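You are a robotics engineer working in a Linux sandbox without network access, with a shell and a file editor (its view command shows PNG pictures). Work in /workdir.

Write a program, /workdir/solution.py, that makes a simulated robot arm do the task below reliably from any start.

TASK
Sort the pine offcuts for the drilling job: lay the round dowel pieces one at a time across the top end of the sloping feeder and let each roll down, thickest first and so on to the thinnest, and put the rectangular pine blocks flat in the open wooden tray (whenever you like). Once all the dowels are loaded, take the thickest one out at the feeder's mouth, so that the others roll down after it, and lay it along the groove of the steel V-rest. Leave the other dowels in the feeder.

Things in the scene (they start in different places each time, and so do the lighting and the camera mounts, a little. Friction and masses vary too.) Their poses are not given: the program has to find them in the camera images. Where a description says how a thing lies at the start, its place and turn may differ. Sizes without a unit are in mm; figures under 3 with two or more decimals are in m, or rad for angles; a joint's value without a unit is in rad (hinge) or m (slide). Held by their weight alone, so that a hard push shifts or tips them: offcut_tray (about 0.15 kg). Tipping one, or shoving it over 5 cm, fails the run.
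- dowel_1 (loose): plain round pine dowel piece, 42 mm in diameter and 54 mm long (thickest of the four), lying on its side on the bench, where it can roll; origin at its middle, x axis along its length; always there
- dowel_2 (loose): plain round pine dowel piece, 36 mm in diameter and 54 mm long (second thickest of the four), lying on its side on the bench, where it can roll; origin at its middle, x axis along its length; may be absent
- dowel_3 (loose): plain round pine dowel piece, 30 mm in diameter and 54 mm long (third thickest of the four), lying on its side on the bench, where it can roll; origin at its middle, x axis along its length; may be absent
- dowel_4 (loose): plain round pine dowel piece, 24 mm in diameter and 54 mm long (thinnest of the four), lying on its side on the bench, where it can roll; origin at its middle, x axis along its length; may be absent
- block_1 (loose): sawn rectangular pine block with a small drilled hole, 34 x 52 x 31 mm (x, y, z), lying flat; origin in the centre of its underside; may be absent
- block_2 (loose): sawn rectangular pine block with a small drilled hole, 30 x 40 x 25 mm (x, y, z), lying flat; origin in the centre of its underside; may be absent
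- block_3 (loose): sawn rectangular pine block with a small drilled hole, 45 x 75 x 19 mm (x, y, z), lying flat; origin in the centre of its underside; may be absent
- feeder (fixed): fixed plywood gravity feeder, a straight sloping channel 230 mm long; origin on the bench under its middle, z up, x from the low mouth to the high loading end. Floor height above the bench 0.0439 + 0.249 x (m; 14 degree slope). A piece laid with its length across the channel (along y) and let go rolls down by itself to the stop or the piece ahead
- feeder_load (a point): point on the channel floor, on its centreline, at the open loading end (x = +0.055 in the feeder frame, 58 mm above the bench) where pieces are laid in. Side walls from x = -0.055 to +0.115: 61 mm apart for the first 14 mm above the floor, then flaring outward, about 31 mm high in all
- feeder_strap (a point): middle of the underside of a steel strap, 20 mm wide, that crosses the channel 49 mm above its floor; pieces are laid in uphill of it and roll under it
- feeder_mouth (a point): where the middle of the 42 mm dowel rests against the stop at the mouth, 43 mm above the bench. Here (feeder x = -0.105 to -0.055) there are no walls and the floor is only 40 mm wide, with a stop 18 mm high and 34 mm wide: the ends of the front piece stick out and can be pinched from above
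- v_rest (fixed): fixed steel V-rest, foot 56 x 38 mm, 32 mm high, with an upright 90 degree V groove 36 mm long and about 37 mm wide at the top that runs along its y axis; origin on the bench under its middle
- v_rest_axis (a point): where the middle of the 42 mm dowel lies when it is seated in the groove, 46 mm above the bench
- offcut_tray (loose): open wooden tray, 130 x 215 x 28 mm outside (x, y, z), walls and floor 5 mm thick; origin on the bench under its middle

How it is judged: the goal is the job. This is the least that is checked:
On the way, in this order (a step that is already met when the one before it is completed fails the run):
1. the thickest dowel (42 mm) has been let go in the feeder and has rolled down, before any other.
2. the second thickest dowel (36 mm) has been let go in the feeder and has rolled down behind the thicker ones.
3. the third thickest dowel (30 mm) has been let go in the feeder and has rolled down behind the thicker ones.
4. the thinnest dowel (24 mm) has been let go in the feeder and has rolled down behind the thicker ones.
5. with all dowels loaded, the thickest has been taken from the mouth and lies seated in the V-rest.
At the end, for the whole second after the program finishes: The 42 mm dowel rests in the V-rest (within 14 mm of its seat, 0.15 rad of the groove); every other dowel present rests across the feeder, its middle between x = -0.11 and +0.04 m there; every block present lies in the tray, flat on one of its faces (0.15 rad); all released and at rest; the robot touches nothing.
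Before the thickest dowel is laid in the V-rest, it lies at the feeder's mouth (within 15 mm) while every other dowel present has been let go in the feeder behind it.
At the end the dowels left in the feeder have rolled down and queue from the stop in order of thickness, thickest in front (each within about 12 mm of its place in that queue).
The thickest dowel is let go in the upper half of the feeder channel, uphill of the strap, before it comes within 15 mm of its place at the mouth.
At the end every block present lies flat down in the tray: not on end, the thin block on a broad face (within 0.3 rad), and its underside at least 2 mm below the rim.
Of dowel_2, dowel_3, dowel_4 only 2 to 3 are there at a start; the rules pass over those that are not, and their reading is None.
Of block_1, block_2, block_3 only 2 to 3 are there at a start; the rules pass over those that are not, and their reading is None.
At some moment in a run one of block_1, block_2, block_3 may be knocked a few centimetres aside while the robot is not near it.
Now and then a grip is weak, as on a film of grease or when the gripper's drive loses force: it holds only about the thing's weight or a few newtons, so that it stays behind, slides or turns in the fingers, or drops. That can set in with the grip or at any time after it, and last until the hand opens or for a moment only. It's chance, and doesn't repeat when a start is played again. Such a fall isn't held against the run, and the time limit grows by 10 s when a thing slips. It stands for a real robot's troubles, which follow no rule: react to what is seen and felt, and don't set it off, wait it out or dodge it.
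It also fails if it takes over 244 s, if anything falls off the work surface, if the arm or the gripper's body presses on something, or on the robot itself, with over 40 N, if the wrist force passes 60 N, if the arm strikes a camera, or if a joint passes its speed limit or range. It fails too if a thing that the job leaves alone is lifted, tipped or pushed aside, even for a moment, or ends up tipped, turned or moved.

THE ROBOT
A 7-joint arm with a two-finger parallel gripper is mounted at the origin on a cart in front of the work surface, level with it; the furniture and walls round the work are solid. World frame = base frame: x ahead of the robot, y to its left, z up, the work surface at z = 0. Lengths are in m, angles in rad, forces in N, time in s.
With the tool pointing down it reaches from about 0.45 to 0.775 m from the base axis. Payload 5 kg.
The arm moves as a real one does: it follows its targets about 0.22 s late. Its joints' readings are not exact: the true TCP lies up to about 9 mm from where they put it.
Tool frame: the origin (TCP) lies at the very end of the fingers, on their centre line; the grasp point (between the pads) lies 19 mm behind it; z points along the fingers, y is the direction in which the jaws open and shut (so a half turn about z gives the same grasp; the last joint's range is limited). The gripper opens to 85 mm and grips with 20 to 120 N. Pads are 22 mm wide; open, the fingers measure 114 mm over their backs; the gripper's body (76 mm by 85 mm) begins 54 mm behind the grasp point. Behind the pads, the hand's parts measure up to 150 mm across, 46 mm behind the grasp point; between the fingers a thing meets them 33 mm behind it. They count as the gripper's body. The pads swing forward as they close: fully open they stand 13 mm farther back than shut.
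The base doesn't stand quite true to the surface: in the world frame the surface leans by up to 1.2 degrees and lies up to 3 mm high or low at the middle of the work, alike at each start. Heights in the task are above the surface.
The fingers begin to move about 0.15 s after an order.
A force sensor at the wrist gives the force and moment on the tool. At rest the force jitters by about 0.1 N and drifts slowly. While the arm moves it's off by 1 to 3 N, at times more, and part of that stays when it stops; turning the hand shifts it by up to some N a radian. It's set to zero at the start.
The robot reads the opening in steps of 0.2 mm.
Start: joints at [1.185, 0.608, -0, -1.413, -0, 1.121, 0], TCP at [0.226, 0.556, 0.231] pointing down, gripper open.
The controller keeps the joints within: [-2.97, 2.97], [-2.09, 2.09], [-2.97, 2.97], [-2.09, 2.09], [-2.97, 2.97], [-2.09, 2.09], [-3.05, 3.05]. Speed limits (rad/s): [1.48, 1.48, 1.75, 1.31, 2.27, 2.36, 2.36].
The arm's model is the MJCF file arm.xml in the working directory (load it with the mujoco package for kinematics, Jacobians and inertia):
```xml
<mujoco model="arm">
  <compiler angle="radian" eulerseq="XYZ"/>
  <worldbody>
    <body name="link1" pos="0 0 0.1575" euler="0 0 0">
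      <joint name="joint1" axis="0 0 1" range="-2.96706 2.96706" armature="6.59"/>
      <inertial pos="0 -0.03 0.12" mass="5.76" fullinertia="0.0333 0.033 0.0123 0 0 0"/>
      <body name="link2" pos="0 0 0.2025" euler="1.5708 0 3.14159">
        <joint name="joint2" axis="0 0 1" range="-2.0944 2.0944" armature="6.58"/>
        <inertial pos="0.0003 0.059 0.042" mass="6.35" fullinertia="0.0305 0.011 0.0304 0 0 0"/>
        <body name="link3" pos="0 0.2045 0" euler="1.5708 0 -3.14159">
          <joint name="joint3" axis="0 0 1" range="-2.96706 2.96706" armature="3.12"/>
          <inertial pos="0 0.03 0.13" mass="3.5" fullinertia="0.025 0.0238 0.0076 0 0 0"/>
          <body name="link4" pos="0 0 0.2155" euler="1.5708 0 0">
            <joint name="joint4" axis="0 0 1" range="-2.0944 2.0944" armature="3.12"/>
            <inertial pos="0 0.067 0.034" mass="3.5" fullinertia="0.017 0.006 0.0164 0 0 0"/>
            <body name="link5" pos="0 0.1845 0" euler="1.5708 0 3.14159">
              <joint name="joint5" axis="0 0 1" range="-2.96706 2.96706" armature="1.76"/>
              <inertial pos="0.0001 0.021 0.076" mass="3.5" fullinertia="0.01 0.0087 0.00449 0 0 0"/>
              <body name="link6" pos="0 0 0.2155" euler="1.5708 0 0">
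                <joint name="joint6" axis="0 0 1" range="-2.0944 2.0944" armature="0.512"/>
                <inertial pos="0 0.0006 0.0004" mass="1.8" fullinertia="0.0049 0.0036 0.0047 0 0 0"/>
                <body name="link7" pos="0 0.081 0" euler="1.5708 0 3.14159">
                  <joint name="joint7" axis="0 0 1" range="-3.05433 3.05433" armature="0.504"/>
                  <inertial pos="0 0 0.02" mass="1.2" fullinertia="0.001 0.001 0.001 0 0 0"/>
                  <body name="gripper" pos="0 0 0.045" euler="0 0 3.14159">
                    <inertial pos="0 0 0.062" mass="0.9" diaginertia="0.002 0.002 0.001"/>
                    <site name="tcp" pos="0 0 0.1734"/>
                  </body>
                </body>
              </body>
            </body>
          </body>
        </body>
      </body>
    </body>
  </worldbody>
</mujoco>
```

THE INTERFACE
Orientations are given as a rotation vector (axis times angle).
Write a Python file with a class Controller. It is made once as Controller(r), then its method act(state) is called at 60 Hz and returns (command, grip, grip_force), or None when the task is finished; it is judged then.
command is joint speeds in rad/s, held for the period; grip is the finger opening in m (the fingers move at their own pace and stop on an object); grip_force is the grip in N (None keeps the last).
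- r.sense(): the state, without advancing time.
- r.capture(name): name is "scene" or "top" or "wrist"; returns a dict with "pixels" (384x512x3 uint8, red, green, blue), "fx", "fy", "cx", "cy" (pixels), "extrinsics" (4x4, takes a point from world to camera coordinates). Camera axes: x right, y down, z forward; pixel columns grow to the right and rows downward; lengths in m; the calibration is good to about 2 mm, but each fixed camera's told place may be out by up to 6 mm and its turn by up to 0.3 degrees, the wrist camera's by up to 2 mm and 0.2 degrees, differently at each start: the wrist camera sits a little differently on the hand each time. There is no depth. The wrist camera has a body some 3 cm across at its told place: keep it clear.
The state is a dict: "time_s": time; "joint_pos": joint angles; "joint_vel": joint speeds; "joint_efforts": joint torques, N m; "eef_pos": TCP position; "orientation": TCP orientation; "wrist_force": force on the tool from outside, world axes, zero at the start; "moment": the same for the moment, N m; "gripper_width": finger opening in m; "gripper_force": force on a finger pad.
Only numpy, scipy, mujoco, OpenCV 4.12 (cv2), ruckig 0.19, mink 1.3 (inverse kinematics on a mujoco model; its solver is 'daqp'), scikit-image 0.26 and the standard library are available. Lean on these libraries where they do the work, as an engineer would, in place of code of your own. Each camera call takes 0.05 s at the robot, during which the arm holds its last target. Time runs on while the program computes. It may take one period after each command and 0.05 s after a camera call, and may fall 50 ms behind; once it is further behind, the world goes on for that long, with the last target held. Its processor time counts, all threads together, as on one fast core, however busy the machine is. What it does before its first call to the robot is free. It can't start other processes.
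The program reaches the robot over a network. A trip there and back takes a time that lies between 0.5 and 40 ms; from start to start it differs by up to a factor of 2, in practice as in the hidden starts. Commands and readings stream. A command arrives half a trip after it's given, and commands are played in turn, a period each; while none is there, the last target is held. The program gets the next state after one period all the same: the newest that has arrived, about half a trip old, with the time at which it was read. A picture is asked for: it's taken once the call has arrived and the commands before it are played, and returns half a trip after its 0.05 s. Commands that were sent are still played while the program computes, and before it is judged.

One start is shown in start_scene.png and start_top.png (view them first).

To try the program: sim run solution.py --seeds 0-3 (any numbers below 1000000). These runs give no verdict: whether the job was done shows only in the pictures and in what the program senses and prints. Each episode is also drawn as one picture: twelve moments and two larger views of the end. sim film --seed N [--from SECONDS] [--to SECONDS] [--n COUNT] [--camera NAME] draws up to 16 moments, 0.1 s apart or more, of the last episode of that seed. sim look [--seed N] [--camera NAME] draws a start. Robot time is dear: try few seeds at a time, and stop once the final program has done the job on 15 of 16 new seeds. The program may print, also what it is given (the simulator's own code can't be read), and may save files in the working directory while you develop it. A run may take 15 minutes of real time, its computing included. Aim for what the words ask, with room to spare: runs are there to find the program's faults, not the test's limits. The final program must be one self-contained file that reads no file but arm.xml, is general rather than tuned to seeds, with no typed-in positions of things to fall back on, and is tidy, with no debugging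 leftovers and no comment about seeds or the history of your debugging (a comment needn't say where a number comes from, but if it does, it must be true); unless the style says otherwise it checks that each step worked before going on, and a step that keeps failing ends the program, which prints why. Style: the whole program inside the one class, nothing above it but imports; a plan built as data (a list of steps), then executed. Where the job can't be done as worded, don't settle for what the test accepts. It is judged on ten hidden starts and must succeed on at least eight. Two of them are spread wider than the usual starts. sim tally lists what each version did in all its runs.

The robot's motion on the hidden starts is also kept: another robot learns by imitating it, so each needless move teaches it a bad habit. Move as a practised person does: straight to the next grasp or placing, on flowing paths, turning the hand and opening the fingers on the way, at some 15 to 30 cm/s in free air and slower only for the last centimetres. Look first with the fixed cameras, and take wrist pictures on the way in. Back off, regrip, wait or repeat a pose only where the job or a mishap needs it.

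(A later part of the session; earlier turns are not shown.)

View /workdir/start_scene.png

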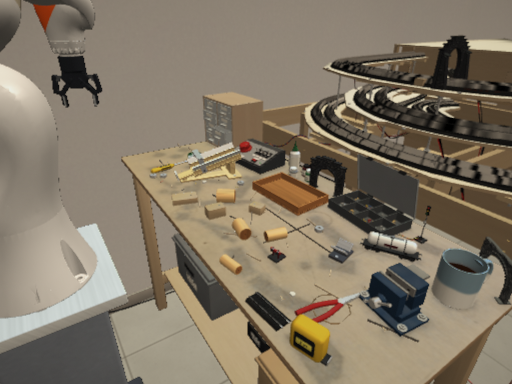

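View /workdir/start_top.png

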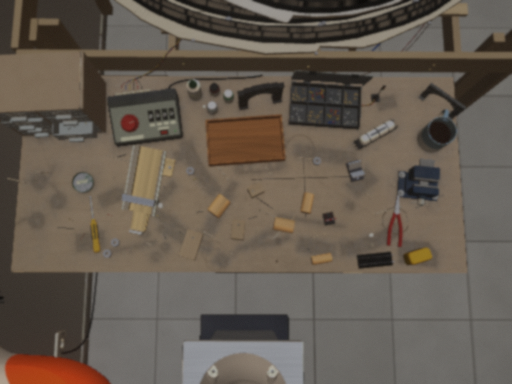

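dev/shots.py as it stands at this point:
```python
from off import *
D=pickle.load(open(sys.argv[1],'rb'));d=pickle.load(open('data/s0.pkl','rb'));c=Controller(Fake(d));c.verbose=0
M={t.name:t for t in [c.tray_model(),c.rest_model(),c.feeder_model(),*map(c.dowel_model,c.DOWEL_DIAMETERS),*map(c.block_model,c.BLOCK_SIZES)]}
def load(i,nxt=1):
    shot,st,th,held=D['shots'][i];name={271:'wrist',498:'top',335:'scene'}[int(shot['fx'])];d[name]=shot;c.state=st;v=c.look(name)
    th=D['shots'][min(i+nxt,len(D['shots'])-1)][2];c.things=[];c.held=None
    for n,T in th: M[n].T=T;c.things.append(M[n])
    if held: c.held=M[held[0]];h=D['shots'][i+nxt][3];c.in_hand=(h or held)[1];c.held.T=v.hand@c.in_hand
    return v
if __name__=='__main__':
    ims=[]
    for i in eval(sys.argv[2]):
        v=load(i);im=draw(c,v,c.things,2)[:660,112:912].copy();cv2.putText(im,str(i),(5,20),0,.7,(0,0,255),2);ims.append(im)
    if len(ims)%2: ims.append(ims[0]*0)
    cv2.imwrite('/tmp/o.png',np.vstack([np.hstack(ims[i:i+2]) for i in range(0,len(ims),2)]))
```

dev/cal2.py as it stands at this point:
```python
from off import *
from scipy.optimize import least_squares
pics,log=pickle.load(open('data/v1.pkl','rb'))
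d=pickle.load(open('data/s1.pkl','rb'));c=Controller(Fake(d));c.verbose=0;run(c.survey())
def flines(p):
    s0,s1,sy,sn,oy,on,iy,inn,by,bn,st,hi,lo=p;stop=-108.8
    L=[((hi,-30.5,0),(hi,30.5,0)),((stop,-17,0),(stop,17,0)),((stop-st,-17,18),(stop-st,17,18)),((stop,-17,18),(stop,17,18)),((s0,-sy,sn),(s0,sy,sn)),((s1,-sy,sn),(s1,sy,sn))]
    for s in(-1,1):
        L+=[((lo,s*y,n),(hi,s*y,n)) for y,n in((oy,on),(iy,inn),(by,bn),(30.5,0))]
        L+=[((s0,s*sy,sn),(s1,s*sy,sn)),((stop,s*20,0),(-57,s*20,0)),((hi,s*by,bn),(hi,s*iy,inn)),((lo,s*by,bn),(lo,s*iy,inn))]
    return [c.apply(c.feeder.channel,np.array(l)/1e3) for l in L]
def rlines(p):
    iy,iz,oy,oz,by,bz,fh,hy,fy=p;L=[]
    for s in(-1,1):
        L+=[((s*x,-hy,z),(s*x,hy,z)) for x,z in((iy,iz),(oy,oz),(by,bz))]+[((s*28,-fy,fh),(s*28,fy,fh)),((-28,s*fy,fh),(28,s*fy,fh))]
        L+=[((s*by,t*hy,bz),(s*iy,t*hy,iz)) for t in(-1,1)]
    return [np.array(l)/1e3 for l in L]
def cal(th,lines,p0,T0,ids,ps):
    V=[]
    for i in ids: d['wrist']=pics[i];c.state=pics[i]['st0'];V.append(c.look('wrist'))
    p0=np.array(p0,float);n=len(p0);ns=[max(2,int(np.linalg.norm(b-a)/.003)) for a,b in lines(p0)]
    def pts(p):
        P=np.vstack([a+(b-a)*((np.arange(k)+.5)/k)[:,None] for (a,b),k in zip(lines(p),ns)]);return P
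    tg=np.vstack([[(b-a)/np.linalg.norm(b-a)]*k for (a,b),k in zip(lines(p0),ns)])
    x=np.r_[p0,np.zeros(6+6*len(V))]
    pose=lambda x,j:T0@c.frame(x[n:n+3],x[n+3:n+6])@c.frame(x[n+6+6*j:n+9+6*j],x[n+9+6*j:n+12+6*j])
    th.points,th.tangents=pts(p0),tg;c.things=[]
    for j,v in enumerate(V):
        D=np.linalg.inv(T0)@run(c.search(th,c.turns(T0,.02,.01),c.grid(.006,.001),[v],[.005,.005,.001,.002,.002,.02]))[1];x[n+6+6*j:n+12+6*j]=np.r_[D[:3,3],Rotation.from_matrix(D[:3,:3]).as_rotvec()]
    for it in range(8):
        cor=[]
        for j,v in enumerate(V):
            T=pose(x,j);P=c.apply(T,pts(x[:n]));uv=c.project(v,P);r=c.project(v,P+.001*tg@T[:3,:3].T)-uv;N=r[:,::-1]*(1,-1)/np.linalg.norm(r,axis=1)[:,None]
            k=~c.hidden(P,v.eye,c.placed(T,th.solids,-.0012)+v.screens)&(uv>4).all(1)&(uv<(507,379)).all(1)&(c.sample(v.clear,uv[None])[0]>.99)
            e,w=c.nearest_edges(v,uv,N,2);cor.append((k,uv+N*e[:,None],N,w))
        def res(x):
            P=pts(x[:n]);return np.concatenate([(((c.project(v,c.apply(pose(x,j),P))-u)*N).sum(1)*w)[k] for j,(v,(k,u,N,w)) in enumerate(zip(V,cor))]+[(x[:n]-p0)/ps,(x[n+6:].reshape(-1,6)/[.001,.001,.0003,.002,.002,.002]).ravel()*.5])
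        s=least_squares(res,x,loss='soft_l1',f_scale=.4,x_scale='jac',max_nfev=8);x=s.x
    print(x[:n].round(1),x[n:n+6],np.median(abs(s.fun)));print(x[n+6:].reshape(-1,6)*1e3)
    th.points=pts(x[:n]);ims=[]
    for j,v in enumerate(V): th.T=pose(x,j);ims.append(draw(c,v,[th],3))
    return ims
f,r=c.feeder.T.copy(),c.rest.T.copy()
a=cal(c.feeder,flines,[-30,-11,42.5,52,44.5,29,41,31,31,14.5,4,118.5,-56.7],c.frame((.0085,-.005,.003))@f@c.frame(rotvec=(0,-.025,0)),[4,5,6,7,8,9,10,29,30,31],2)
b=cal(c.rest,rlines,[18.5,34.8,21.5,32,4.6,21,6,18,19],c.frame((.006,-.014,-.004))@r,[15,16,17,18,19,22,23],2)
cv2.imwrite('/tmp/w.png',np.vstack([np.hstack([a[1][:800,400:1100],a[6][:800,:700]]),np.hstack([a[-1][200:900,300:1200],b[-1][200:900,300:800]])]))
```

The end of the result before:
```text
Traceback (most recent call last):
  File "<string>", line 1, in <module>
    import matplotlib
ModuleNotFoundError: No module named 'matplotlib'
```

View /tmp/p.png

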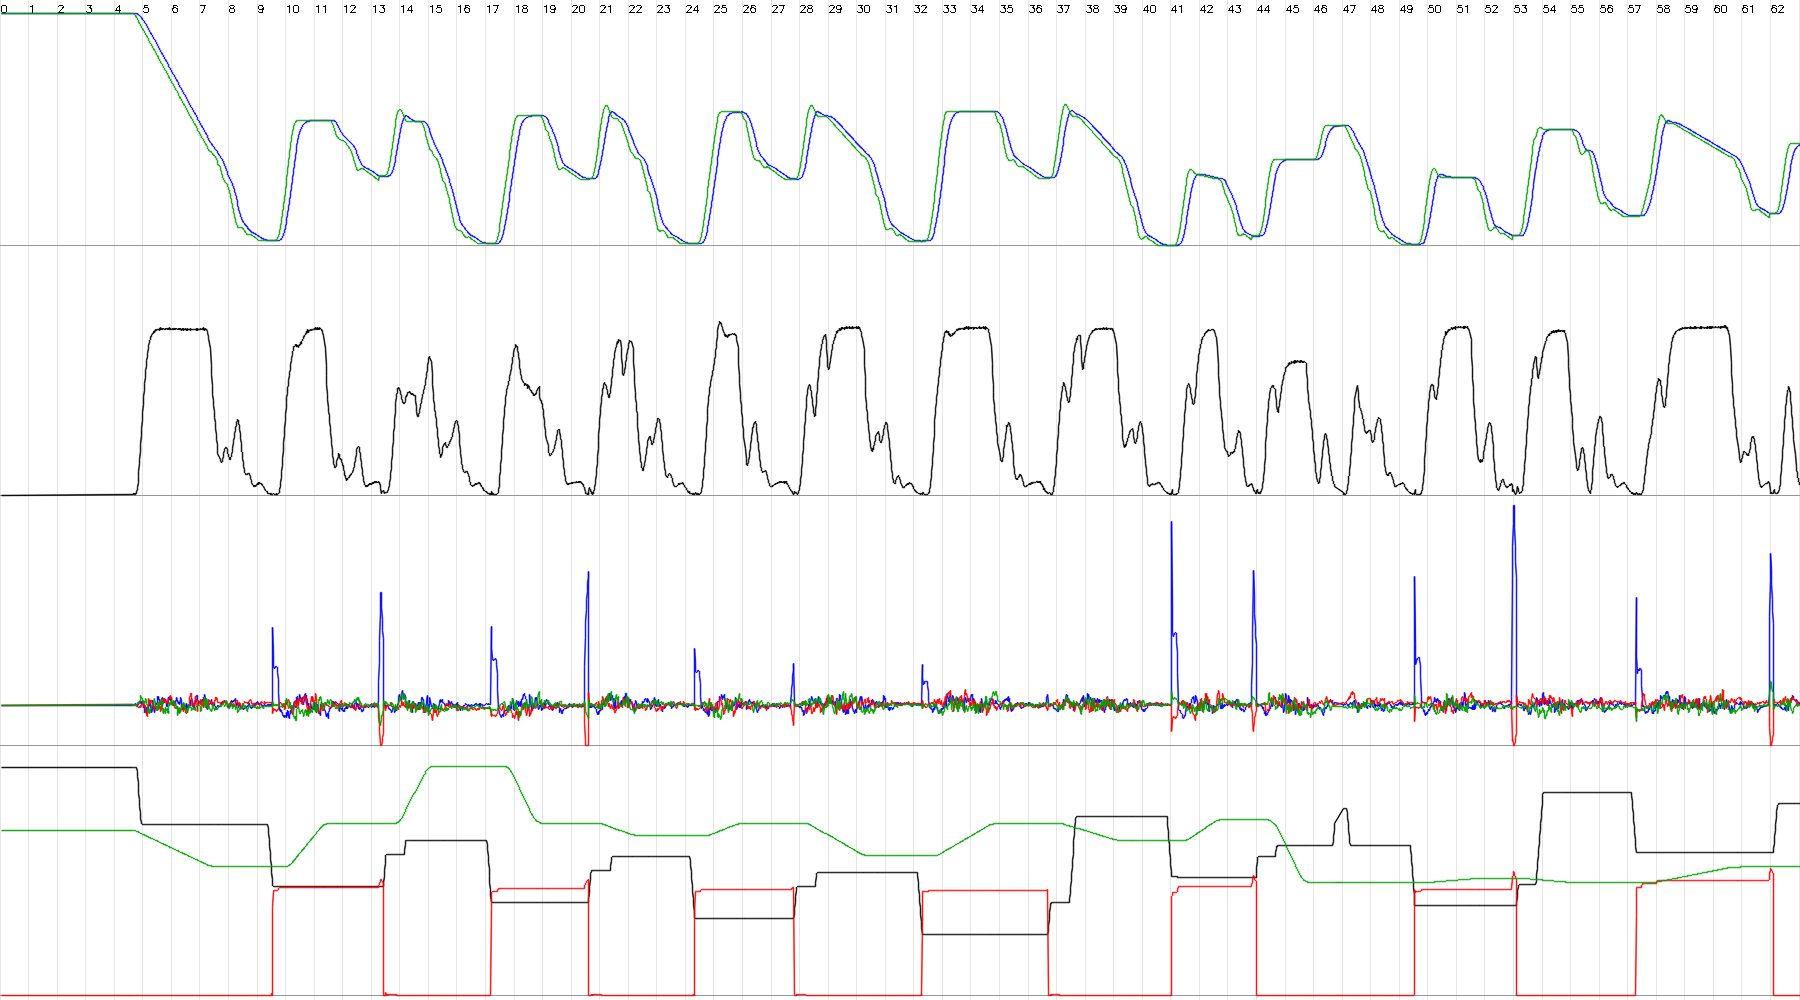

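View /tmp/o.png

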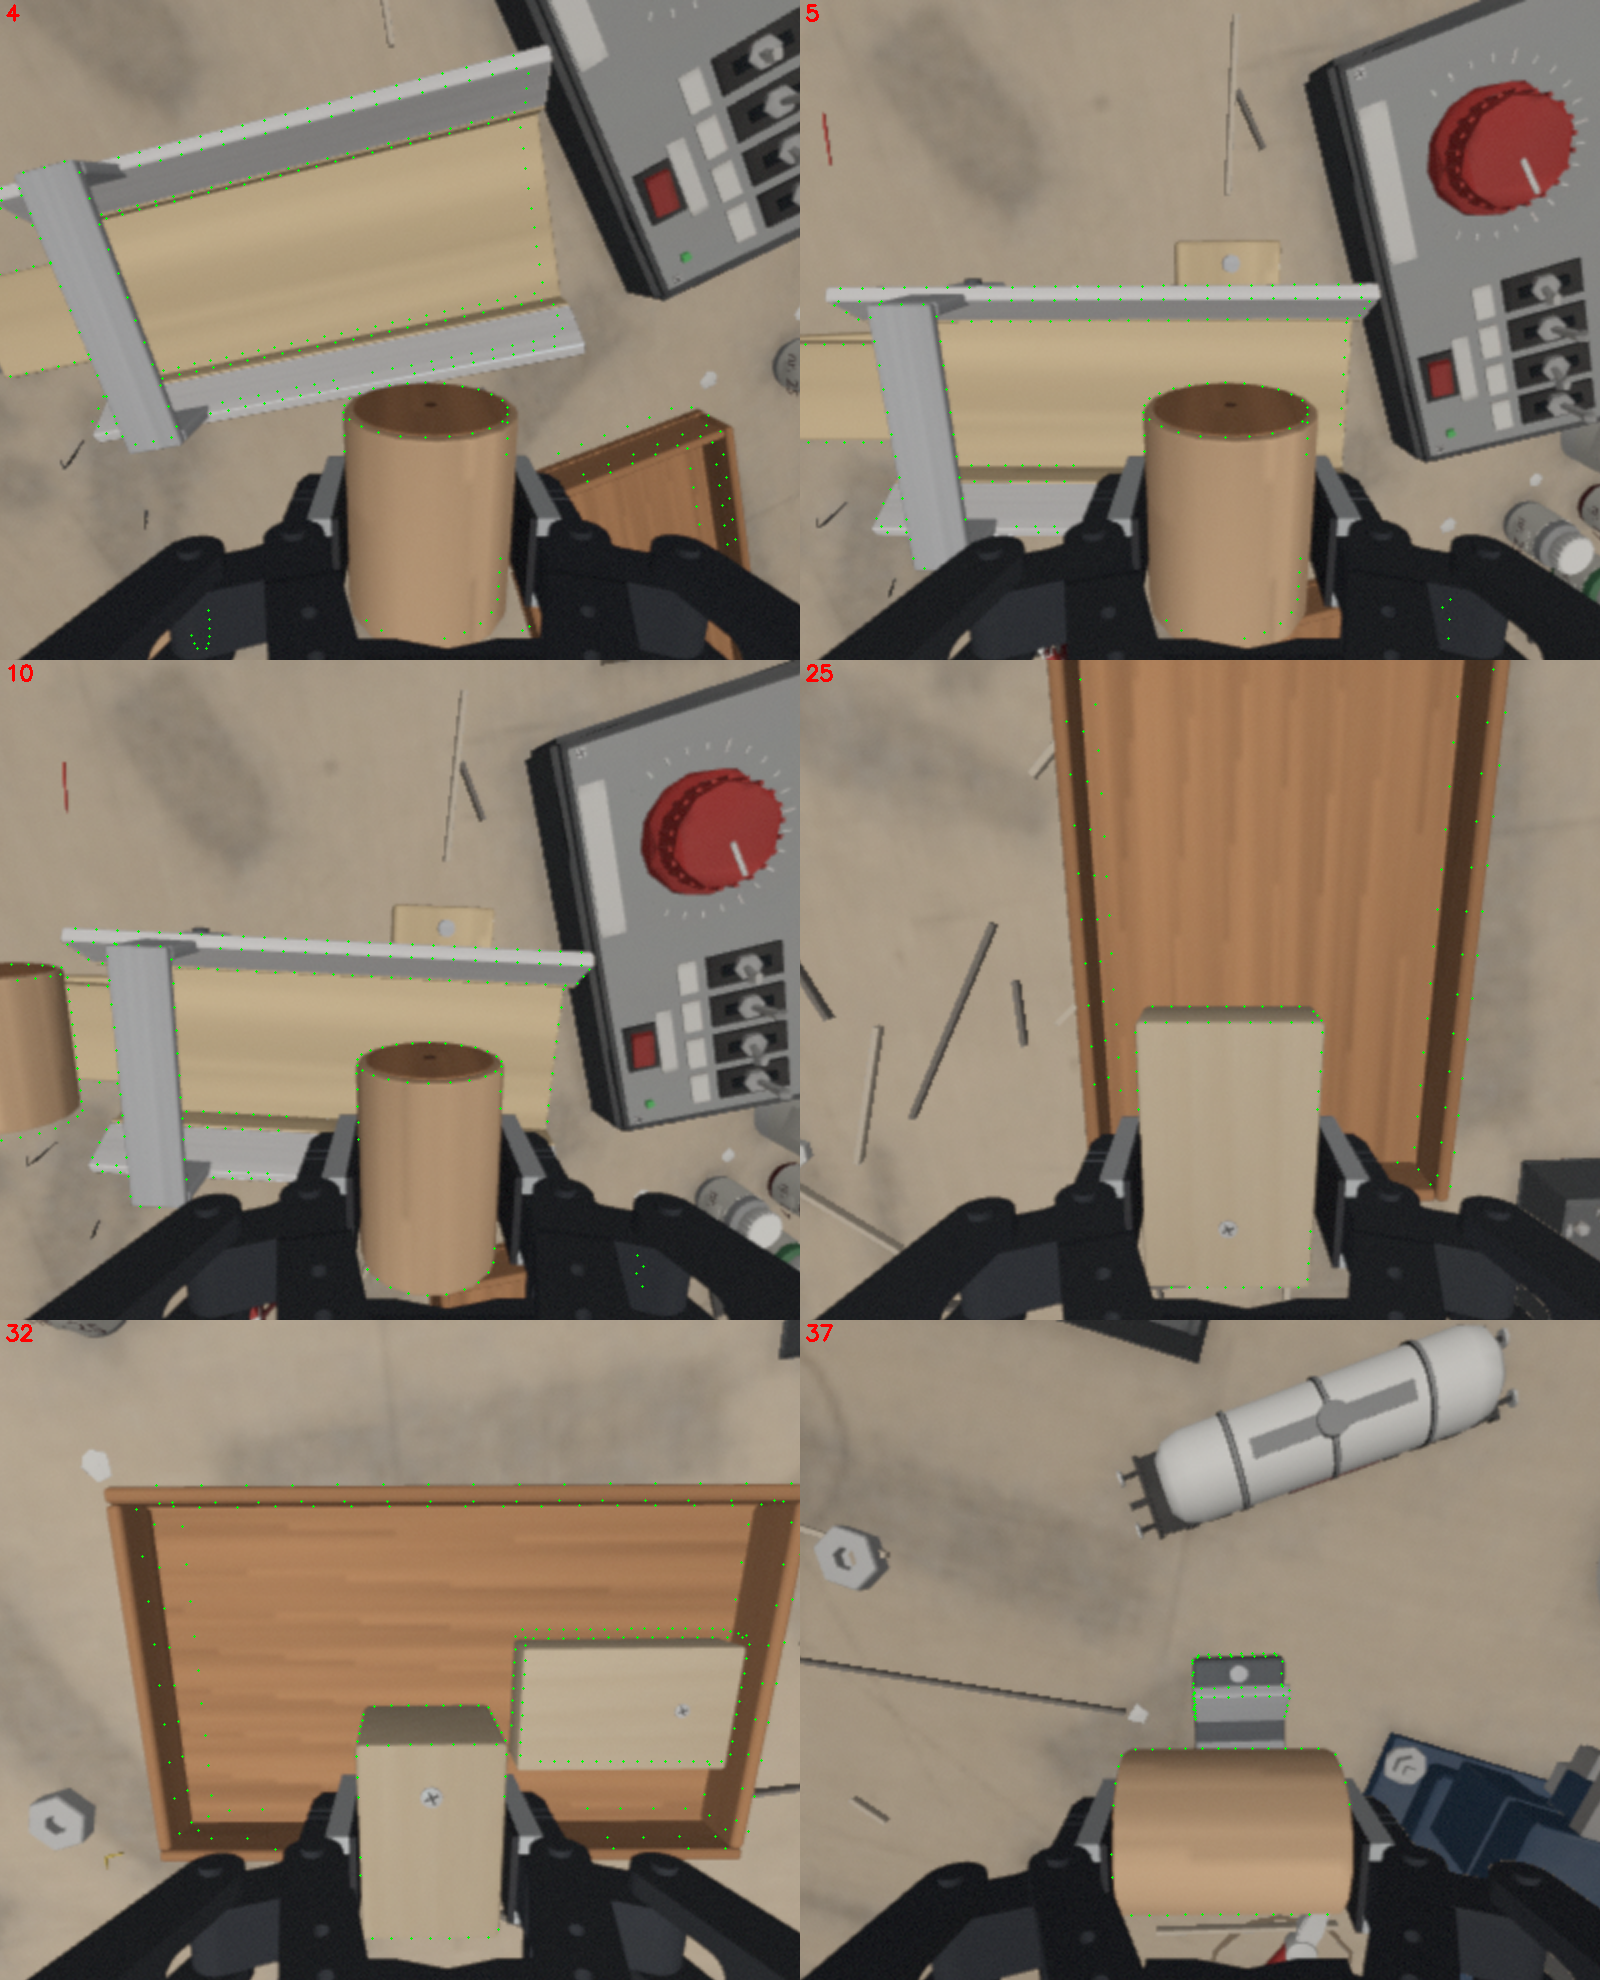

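```bash
cd /workdir; cat > dev/cal3.py <<'E'
import sys;sys.argv=['','data/r0a.pkl']
from shots import *
from scipy.optimize import least_squares
src=open('dev/cal2.py').read()
src=src[src.index('def flines'):src.index('f,r=c.feeder')]
src=src.replace("hi,lo=p;stop=-108.8","hi,lo,wy,ny,stop=p").replace("30.5","wy").replace("s*20","s*ny").replace("c.feeder.channel","M['feeder'].channel")
src=src.replace("for i in ids: d['wrist']=pics[i];c.state=pics[i]['st0'];V.append(c.look('wrist'))","""for i in ids:
        v=load(i);v.screens=c.screens(th,T0,v);V.append(v)
    c.held=None""").replace("[.001,.001,.0003,.002,.002,.002]).ravel()*.5","[.0007,.0007,.0002,.001,.001,.001]).ravel()*1").replace("[.005,.005,.001,.002,.002,.02]","[.005,.005,.005,.01,.01,.02]").replace("nearest_edges(v,uv,N,2)","nearest_edges(v,uv,N,3 if it<4 else 2)").replace("-.0012","-.002")
exec(src)
load(20);T0=M['feeder'].T.copy();print(T0)
a=cal(M['feeder'],flines,[-30.7,-12.2,42,52,44.6,28,40,30.2,30.7,14,5,114.5,-57.3,30.5,20,-108.8],T0,[4,5,6,9,10,11,14,15,16,19,20,21,34,35],np.array([5]*13+[5,5,5.]))
cv2.imwrite('/tmp/w.png',np.vstack([np.hstack([a[1][300:1000,100:1200],a[3][200:900,100:900]]),np.hstack([a[-1][100:900,200:1300],a[2][:800,100:900]])]))
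E
export OMP_NUM_THREADS=1 OPENBLAS_NUM_THREADS=1; python dev/cal3.py; python -m cProfile -s cumtime dev/off.py "[3,5,9]" | head -50
```

View /tmp/w.png

```text
[[ 0.981  0.195 -0.015  0.548]
 [-0.195  0.981  0.003  0.261]
 [ 0.016  0.001  1.     0.007]
 [ 0.     0.     0.     1.   ]]
== 3 4.44 ['42 mm dowel', '30 mm dowel', '24 mm dowel', '52 mm block', '40 mm block']
== 5 4.69 ['42 mm dowel', '36 mm dowel', '24 mm dowel', '52 mm block', '40 mm block']
== 9 3.61 ['42 mm dowel', '36 mm dowel', '30 mm dowel', '24 mm dowel', '52 mm block', '75 mm block']
         1494670 function calls (1476758 primitive calls) in 13.733 seconds

   Ordered by: cumulative time

   ncalls  tottime  percall  cumtime  percall filename:lineno(function)
      129    0.040    0.000    6.780    0.053 <string>:1066(search)
        3    0.002    0.001    6.588    2.196 <string>:1247(find_blocks)
       92    0.004    0.000    6.323    0.069 <string>:1197(find_near)
     1791    2.831    0.002    4.863    0.003 <string>:1007(match)
        3    0.049    0.016    4.190    1.397 <string>:1148(feeder_guesses)
      180    4.101    0.023    4.101    0.023 {filter2D}
       86    0.005    0.000    2.508    0.029 __init__.py:1(<module>)
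     5093    0.506    0.000    1.957    0.000 <string>:965(outline)
      238    0.173    0.001    1.658    0.007 <string>:1035(fit)
    23404    1.040    0.000    1.040    0.000 <string>:758(apply)
    10066    0.329    0.000    0.908    0.000 <string>:894(hidden)
    10157    0.027    0.000    0.819    0.000 <string>:961(sample)
        1    0.005    0.005    0.812    0.812 <string>:919(look)
    12265    0.250    0.000    0.782    0.000 <string>:953(project)
    772/7    0.005    0.000    0.755    0.108 <frozen importlib._bootstrap>:1349(_find_and_load)
    770/7    0.004    0.000    0.755    0.108 <frozen importlib._bootstrap>:1304(_find_and_load_unlocked)
    717/8    0.003    0.000    0.754    0.094 <frozen importlib._bootstrap>:911(_load_unlocked)
  1768/16    0.007    0.000    0.752    0.047 <frozen importlib._bootstrap>:480(_call_with_frames_removed)
    591/7    0.002    0.000    0.751    0.107 <frozen importlib._bootstrap_external>:1017(exec_module)
    10157    0.702    0.000    0.702    0.000 {remap}
       15    0.000    0.000    0.693    0.046 <string>:1106(overhead)
        3    0.028    0.009    0.629    0.210 <string>:1214(find_dowels)
        9    0.001    0.000    0.513    0.057 <string>:1135(find_fixture)
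    42532    0.395    0.000    0.395    0.000 {method 'reduce' of 'numpy.ufunc' objects}
  579/279    0.002    0.000    0.394    0.001 <frozen importlib._bootstrap>:1398(_handle_fromlist)
  524/120    0.001    0.000    0.388    0.003 {built-in method builtins.__import__}
     1688    0.245    0.000    0.362    0.000 <string>:1021(nearest_edges)
     5113    0.048    0.000    0.329    0.000 <string>:751(frame)
        1    0.000    0.000    0.324    0.324 solve_ik.py:1(<module>)
        6    0.029    0.005    0.244    0.041 <string>:1165(spots)
     5113    0.224    0.000    0.224    0.000 {Rodrigues}
        1    0.000    0.000    0.183    0.183 problem.py:1(<module>)
     9411    0.015    0.000    0.183    0.000 {method 'max' of 'numpy.ndarray' objects}
     1706    0.054    0.000    0.180    0.000 numeric.py:1556(cross)
21858/21109    0.014    0.000    0.176    0.000 {built-in method builtins.hasattr}
     9411    0.007    0.000    0.168    0.000 _methods.py:41(_amax)
     7538    0.128    0.000    0.168    0.000 <string>:887(local)
    11048    0.084    0.000    0.159    0.000 _linalg.py:2623(norm)
        2    0.000    0.000    0.153    0.076 _base.py:1(<module>)
        1    0.000    0.000    0.151    0.151 _sputils.py:1(<module>)
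        1    0.000    0.000    0.150    0.150 _util.py:1(<module>)
        1    0.000    0.000    0.148    0.148 _array_api.py:1(<module>)
Traceback (most recent call last):
  File "/workdir/dev/cal3.py", line 12, in <module>
    a=cal(M['feeder'],flines,[-30.7,-12.2,42,52,44.6,28,40,30.2,30.7,14,5,114.5,-57.3,30.5,20,-108.8],T0,[4,5,6,9,10,11,14,15,16,19,20,21,34,35],np.array([5]*13+[5,5,5.]))
  File "<string>", line 27, in cal
  File "/workdir/dev/off.py", line 11, in run
    while 1: next(g)
             ~~~~^^^
  File "<string>", line 1073, in search
  File "<string>", line 1082, in share_time
AttributeError: 'Controller' object has no attribute 'resumed'
```

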